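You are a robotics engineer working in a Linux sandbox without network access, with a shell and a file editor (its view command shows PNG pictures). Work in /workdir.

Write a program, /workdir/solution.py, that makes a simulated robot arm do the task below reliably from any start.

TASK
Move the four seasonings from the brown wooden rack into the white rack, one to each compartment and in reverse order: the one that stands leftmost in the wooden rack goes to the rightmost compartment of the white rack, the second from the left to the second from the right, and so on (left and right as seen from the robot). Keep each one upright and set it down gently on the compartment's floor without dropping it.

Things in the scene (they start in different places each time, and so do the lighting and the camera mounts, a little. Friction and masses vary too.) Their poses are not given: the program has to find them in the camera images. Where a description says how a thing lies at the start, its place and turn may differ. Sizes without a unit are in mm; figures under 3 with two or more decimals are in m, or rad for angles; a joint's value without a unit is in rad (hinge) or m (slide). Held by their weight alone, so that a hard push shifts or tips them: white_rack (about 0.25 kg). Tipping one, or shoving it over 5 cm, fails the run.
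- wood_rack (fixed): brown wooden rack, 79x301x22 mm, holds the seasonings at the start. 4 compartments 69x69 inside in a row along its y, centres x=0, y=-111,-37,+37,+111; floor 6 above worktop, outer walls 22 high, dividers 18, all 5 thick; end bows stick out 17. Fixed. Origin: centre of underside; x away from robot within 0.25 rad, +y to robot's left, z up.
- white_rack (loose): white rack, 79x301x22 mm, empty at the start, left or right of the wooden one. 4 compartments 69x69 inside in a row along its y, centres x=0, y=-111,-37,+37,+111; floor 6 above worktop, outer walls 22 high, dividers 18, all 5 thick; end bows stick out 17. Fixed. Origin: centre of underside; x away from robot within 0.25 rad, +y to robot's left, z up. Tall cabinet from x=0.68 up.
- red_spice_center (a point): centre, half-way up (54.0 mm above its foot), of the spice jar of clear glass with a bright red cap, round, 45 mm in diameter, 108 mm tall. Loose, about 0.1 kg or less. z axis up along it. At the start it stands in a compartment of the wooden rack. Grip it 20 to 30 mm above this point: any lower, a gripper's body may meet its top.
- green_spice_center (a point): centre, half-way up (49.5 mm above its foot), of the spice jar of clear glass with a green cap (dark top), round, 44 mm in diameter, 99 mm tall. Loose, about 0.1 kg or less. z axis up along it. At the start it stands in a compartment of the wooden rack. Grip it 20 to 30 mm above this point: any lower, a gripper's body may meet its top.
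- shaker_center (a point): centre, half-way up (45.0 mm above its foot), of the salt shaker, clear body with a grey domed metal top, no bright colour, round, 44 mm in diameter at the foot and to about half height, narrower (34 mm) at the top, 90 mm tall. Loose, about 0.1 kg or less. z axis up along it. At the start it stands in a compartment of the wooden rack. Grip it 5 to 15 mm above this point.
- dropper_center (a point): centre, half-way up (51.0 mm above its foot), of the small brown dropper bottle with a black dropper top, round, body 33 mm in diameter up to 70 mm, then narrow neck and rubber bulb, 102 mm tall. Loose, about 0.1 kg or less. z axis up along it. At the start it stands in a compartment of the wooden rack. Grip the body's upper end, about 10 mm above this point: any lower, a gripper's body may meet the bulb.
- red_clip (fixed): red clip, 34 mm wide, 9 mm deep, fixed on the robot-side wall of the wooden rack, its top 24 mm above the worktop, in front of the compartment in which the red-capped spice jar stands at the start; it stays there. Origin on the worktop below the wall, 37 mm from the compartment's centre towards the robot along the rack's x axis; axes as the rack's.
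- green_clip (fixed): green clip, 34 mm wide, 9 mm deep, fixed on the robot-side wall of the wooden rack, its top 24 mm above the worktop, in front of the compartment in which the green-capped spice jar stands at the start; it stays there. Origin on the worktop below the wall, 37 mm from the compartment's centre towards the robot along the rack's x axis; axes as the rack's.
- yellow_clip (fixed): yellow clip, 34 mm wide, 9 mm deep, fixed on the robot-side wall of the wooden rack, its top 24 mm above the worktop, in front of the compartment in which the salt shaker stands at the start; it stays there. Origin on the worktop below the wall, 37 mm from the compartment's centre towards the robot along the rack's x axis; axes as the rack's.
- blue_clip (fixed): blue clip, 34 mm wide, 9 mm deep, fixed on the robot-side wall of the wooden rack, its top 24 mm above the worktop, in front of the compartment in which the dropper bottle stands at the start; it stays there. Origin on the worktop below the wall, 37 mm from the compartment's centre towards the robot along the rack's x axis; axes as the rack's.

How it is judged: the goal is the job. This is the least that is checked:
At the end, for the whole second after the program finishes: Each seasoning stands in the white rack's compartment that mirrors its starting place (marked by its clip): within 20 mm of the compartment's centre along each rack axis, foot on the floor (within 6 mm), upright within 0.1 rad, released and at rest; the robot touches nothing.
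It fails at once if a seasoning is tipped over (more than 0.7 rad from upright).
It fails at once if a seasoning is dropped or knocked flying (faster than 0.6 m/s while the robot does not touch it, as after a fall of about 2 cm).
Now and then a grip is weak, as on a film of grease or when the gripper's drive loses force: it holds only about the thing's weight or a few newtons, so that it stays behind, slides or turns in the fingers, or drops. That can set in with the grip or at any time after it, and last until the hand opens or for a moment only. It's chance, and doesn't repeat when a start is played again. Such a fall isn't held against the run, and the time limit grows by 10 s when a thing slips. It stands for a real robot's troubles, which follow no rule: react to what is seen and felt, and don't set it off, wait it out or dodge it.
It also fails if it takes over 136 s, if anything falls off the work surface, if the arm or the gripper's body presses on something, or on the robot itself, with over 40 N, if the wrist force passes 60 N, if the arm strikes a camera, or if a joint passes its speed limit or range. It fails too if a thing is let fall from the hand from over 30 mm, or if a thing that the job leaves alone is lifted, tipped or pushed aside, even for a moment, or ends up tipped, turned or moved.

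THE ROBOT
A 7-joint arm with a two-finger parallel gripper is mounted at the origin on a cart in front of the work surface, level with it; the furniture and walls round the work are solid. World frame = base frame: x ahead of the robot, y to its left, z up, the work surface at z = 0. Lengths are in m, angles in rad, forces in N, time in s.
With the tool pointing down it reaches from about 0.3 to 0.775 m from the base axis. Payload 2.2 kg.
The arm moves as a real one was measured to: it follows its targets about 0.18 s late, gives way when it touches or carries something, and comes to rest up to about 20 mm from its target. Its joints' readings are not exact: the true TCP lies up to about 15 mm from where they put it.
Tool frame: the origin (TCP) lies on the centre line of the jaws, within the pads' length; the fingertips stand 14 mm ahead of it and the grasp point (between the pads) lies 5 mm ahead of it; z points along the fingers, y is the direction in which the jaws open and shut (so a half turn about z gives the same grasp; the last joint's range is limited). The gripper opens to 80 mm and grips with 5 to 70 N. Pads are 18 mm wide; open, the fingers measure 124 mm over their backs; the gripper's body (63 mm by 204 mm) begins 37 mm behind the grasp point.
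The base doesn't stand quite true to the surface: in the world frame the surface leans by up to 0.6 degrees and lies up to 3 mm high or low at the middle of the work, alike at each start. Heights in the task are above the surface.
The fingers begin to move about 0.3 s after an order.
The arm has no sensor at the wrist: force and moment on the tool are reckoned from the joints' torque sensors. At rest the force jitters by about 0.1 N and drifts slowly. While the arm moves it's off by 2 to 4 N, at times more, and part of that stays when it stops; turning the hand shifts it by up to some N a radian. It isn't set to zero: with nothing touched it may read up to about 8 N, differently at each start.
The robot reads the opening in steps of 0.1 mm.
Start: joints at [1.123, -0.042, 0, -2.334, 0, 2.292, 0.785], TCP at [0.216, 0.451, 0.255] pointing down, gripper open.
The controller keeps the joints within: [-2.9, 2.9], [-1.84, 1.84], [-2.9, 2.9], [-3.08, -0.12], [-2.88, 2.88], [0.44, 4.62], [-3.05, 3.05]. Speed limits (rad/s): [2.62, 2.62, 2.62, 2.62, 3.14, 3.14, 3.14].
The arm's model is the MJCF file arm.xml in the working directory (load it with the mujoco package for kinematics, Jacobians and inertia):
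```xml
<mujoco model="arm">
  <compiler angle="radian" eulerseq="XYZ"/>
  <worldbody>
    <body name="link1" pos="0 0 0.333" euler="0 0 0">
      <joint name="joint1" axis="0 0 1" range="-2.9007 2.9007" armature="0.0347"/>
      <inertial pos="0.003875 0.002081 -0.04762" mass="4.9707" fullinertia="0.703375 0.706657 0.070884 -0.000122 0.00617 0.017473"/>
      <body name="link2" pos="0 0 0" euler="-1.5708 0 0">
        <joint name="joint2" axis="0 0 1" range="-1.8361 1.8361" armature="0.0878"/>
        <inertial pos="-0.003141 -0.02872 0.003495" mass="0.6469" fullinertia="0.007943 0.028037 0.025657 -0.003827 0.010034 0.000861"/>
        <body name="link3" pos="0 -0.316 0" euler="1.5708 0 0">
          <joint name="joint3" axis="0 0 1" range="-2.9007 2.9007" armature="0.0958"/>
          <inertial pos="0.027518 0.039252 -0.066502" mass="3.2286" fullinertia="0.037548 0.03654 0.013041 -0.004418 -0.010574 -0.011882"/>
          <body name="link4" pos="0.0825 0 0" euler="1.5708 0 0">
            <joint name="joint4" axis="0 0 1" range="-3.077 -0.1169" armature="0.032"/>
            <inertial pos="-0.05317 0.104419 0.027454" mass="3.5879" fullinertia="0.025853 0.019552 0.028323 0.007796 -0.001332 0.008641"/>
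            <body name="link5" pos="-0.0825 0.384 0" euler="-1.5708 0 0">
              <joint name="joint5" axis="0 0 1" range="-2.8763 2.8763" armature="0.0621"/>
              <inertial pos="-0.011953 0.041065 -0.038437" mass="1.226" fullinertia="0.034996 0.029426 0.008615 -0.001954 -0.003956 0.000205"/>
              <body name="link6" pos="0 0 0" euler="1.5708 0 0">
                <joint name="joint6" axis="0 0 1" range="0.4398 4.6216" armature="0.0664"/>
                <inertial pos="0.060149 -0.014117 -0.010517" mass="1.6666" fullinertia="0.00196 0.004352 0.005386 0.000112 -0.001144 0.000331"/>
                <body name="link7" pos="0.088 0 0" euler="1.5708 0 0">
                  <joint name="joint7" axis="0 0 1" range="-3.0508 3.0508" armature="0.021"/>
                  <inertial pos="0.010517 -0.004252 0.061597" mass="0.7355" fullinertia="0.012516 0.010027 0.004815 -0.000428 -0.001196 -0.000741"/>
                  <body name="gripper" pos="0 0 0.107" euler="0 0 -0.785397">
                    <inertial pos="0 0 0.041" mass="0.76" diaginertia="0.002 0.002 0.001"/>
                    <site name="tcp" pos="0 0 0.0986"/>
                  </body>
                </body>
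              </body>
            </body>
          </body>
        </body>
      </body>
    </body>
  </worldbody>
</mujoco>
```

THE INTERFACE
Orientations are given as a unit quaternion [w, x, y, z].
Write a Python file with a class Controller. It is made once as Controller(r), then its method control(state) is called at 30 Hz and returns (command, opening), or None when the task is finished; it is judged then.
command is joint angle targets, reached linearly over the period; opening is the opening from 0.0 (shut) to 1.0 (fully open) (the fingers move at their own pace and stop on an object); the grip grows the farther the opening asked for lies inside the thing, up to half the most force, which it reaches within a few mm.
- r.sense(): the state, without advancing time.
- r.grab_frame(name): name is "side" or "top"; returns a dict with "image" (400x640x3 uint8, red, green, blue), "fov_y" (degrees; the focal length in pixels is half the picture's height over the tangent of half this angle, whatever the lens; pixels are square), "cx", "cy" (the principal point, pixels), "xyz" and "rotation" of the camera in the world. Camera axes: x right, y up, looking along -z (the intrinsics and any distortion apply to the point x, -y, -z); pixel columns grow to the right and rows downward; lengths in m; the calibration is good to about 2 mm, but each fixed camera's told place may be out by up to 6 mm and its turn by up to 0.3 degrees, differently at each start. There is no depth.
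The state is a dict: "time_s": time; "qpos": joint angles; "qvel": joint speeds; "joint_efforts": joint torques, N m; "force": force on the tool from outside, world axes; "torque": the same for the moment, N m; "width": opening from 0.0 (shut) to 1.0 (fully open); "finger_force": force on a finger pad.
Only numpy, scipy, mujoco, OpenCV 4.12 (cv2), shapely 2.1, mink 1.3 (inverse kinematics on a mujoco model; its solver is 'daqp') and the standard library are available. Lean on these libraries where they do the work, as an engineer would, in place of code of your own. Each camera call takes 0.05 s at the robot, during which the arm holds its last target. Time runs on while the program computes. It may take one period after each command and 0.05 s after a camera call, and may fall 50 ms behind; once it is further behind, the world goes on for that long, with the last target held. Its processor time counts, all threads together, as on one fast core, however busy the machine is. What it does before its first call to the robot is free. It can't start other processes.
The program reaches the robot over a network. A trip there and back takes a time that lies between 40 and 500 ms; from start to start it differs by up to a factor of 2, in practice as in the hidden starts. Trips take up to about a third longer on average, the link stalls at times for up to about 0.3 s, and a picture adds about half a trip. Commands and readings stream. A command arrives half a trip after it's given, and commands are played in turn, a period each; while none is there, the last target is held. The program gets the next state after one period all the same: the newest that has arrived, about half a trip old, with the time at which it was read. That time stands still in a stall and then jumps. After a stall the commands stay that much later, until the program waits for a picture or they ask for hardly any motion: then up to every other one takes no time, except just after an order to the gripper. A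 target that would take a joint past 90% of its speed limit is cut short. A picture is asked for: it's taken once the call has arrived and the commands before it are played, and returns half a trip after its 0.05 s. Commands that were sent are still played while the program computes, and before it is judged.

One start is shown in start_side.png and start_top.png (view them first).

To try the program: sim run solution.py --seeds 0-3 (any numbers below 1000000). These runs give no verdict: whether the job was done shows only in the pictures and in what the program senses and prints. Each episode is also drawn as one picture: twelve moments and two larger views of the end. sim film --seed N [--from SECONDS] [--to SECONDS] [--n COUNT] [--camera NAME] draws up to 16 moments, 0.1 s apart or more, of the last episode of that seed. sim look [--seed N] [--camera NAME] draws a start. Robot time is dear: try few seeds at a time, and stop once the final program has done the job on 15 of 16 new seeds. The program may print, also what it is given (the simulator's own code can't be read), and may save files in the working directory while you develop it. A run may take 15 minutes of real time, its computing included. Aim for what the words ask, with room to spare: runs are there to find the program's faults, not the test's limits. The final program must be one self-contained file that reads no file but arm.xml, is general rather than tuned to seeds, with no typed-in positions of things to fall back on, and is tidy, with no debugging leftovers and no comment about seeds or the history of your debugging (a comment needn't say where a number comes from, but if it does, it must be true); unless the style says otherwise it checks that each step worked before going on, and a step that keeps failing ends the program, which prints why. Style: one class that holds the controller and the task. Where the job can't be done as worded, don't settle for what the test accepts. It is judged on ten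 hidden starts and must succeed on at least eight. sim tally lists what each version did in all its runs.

View /workdir/start_side.png

View /workdir/start_top.png

```bash
cd /workdir; ls -la; sim --help; nproc; python -V; pip list 2>/dev/null
```

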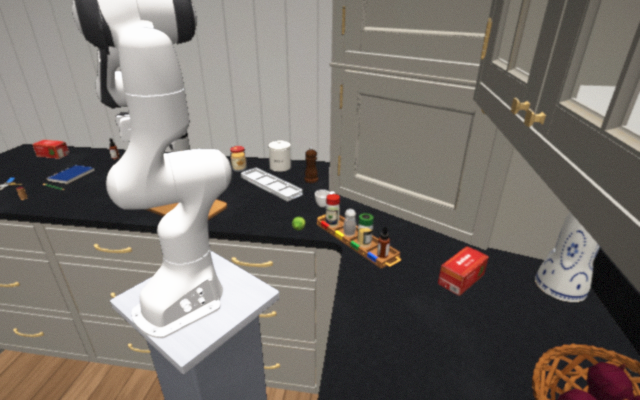

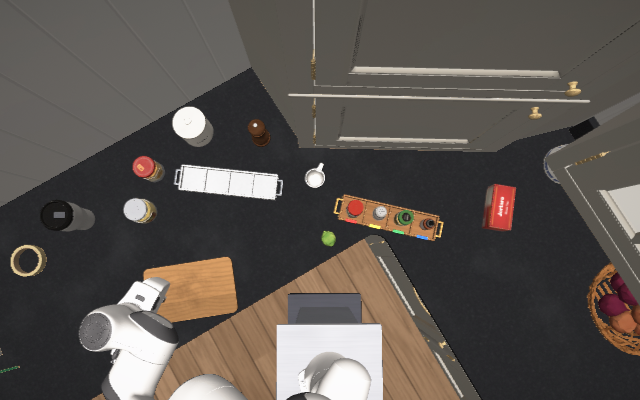

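```text
total 688
drwxr-xr-x  3 agent agent   4096 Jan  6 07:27 .
drwxr-xr-x 23 root  root    4096 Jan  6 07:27 ..
-rw-r--r--  1 agent agent   2541 Jan  1  1970 arm.xml
drwxr-xr-x  2 agent agent   4096 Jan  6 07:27 pics
-rw-r--r--  1 agent agent 400055 Jan  1  1970 start_side.png
-rw-r--r--  1 agent agent 285786 Jan  1  1970 start_top.png
usage: sim [-h] {run,look,film,tally} ...

positional arguments:
  {run,look,film,tally}

options:
  -h, --help            show this help message and exit
4
Python 3.13.15
```

```bash
cd /workdir; sim run --help; sim look --help; sim film --help; ls pics; for s in 0 1 2 3 4 5; do sim look --seed $s; done; ls pics
```

```text
usage: sim run [-h] [--seeds SEEDS] [--film] program

positional arguments:
  program

options:
  -h, --help     show this help message and exit
  --seeds SEEDS
  --film
usage: sim look [-h] [--seed SEED] [--camera CAMERA]

options:
  -h, --help       show this help message and exit
  --seed SEED
  --camera CAMERA
usage: sim film [-h] [--seed SEED] [--from START] [--to STOP] [--n N]
                [--camera CAMERA]

options:
  -h, --help       show this help message and exit
  --seed SEED
  --from START
  --to STOP
  --n N
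  --camera CAMERA
picture: /workdir/pics/look_1.png
picture: /workdir/pics/look_2.png
picture: /workdir/pics/look_3.png
picture: /workdir/pics/look_4.png
picture: /workdir/pics/look_5.png
picture: /workdir/pics/look_6.png
look_1.png
look_2.png
look_3.png
look_4.png
look_5.png
look_6.png
```

View /workdir/pics/look_1.png

View /workdir/pics/look_2.png

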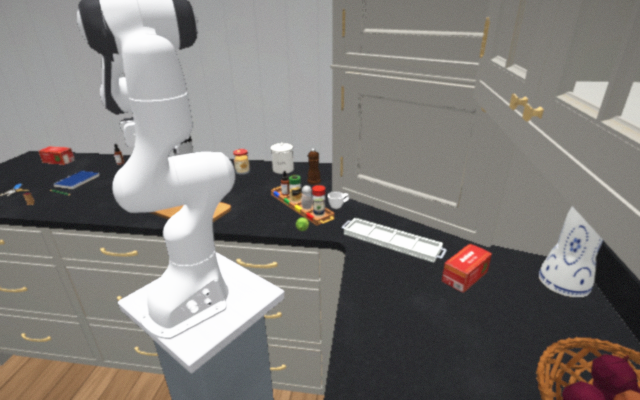

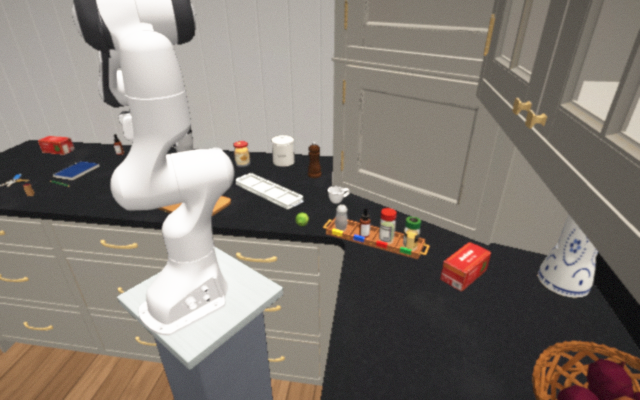

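```bash
cd /workdir; mkdir -p data; cat > cap.py <<'E'
import numpy as np, pickle, os, time
class Controller:
    def __init__(s,r):
        s.r=r
    def control(s,st):
        d={'st':st}
        for n in ('top','side'):
            d[n]=[s.r.grab_frame(n) for _ in range(2)]
        print(st, s.r.sense()['time_s'])
        for n in ('top','side'): print({k:v for k,v in d[n][0].items() if k!='image'})
        pickle.dump(d,open('/workdir/data/cap_%d.pkl'%time.time_ns(),'wb'))
        return None
E
time sim run cap.py --seeds 0-1; ls data; sim look --seed 0 --camera top
```

```text
seed 0: ran (1.93 s)
  peaks (forces smoothed over 0.04 s; joint_speed as a share of its limit): {'wrist_N': 0.04, 'joint_speed': 0.0}
  printed:
    {'time_s': 0.0, 'qpos': array([ 1.12289143e+00, -3.72235014e-02,  1.17082950e-04, -2.33463910e+00,
            1.59897526e-07,  2.29249989e+00,  7.85416710e-01]), 'qvel': array([-8.46788443e-04, -3.20583584e-04, -9.01235310e-04, -3.62250949e-04,
            2.83790012e-04,  1.20528385e-03,  4.86715586e-05]), 'joint_efforts': array([  0.31023363, -28.75305107,   0.29644572,  21.18747525,
             0.57976509,   2.060224  ,  -0.07052943]), 'force': array([ 1.45173805,  1.53595637, -2.49271508]), 'torque': array([ 0.18997146, -0.35067212, -0.10622382]), 'finger_force': 0.0, 'width': 0.9994285714285713} 0.5917
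    {'fov_y': 47.920245423850616, 'cx': 316.3268243423962, 'cy': 204.452044683017, 'xyz': array([0.38810216, 0.02452953, 1.37457782]), 'rotation': array([ 0.70705881,  0.03744484, -0.03204603, -0.70543517])}
    {'fov_y': 55.734104000687225, 'cx': 317.7275038873977, 'cy': 200.33389892662618, 'xyz': array([-0.40012173, -0.73517471,  0.67548241]), 'rotation': array([ 0.76785994,  0.47164317, -0.21355886, -0.37727503])}
seed 1: ran (1.89 s)
  peaks (forces smoothed over 0.04 s; joint_speed as a share of its limit): {'wrist_N': 0.04, 'joint_speed': 0.0}
  printed:
    {'time_s': 0.0, 'qpos': array([ 1.12290212e+00, -3.72137111e-02,  1.02184815e-04, -2.33464973e+00,
            3.17766156e-06,  2.29252815e+00,  7.85395594e-01]), 'qvel': array([-7.22616523e-04, -5.23136639e-06,  7.18828552e-04,  3.72344040e-04,
            3.90380025e-04,  5.60734648e-04,  2.91946983e-04]), 'joint_efforts': array([  0.4661532 , -28.17925752,   0.46909846,  22.13200196,
             0.43088675,   2.79866036,  -0.08676074]), 'force': array([-0.11779799, -2.35855948, -0.66690906]), 'torque': array([-0.10594692,  0.03449317, -0.11939775]), 'finger_force': 0.0, 'width': 0.9994285714285713} 0.5583
    {'fov_y': 47.920245423850616, 'cx': 316.3268243423962, 'cy': 204.452044683017, 'xyz': array([0.38787954, 0.01388096, 1.3699951 ]), 'rotation': array([-0.69973053, -0.02723831,  0.02483001,  0.71345549])}
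    {'fov_y': 55.734104000687225, 'cx': 317.7275038873977, 'cy': 200.33389892662618, 'xyz': array([-0.38254529, -0.73039843,  0.69873469]), 'rotation': array([ 0.7781141 ,  0.45709686, -0.21074426, -0.3757496 ])}
2 run
cap_1799220777948390360.pkl
cap_1799220778443867888.pkl
picture: /workdir/pics/look_7.png

real	0m10.002s
user	0m0.069s
sys	0m0.020s
```

```bash
cd /workdir; sim run cap.py --seeds 2-13 | grep -E "seed|run"; cat > v.py <<'E'
import pickle,glob,cv2,numpy as np
fs=sorted(glob.glob('data/cap_*'))
T=[];S=[]
for f in fs:
    d=pickle.load(open(f,'rb'))
    T.append(d['top'][0]['image'][100:290,110:530]); S.append(d['side'][0]['image'][130:290,200:480])
def grid(L,c,k):
    L=L+[L[0]*0]*(-len(L)%c)
    return cv2.resize(np.vstack([np.hstack(L[i:i+c]) for i in range(0,len(L),c)]),None,fx=k,fy=k,interpolation=cv2.INTER_CUBIC)[...,::-1]
cv2.imwrite('a.png',grid(T,3,1.5));cv2.imwrite('b.png',grid(S,4,1.7))
cv2.imwrite('c.png',grid(T[:2],1,4));cv2.imwrite('d.png',grid(S[:2],1,4))
E
python v.py
```

View /workdir/a.png

View /workdir/c.png

View /workdir/d.png

```text
seed 2: ran (1.87 s)
seed 3: ran (1.81 s)
seed 4: ran (1.91 s)
seed 5: ran (2.07 s)
seed 6: ran (1.81 s)
seed 7: ran (1.97 s)
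seed 8: ran (1.8 s)
seed 9: ran (1.92 s)
seed 10: ran (1.81 s)
seed 11: ran (1.91 s)
seed 12: ran (1.83 s)
seed 13: ran (1.77 s)
12 run
```

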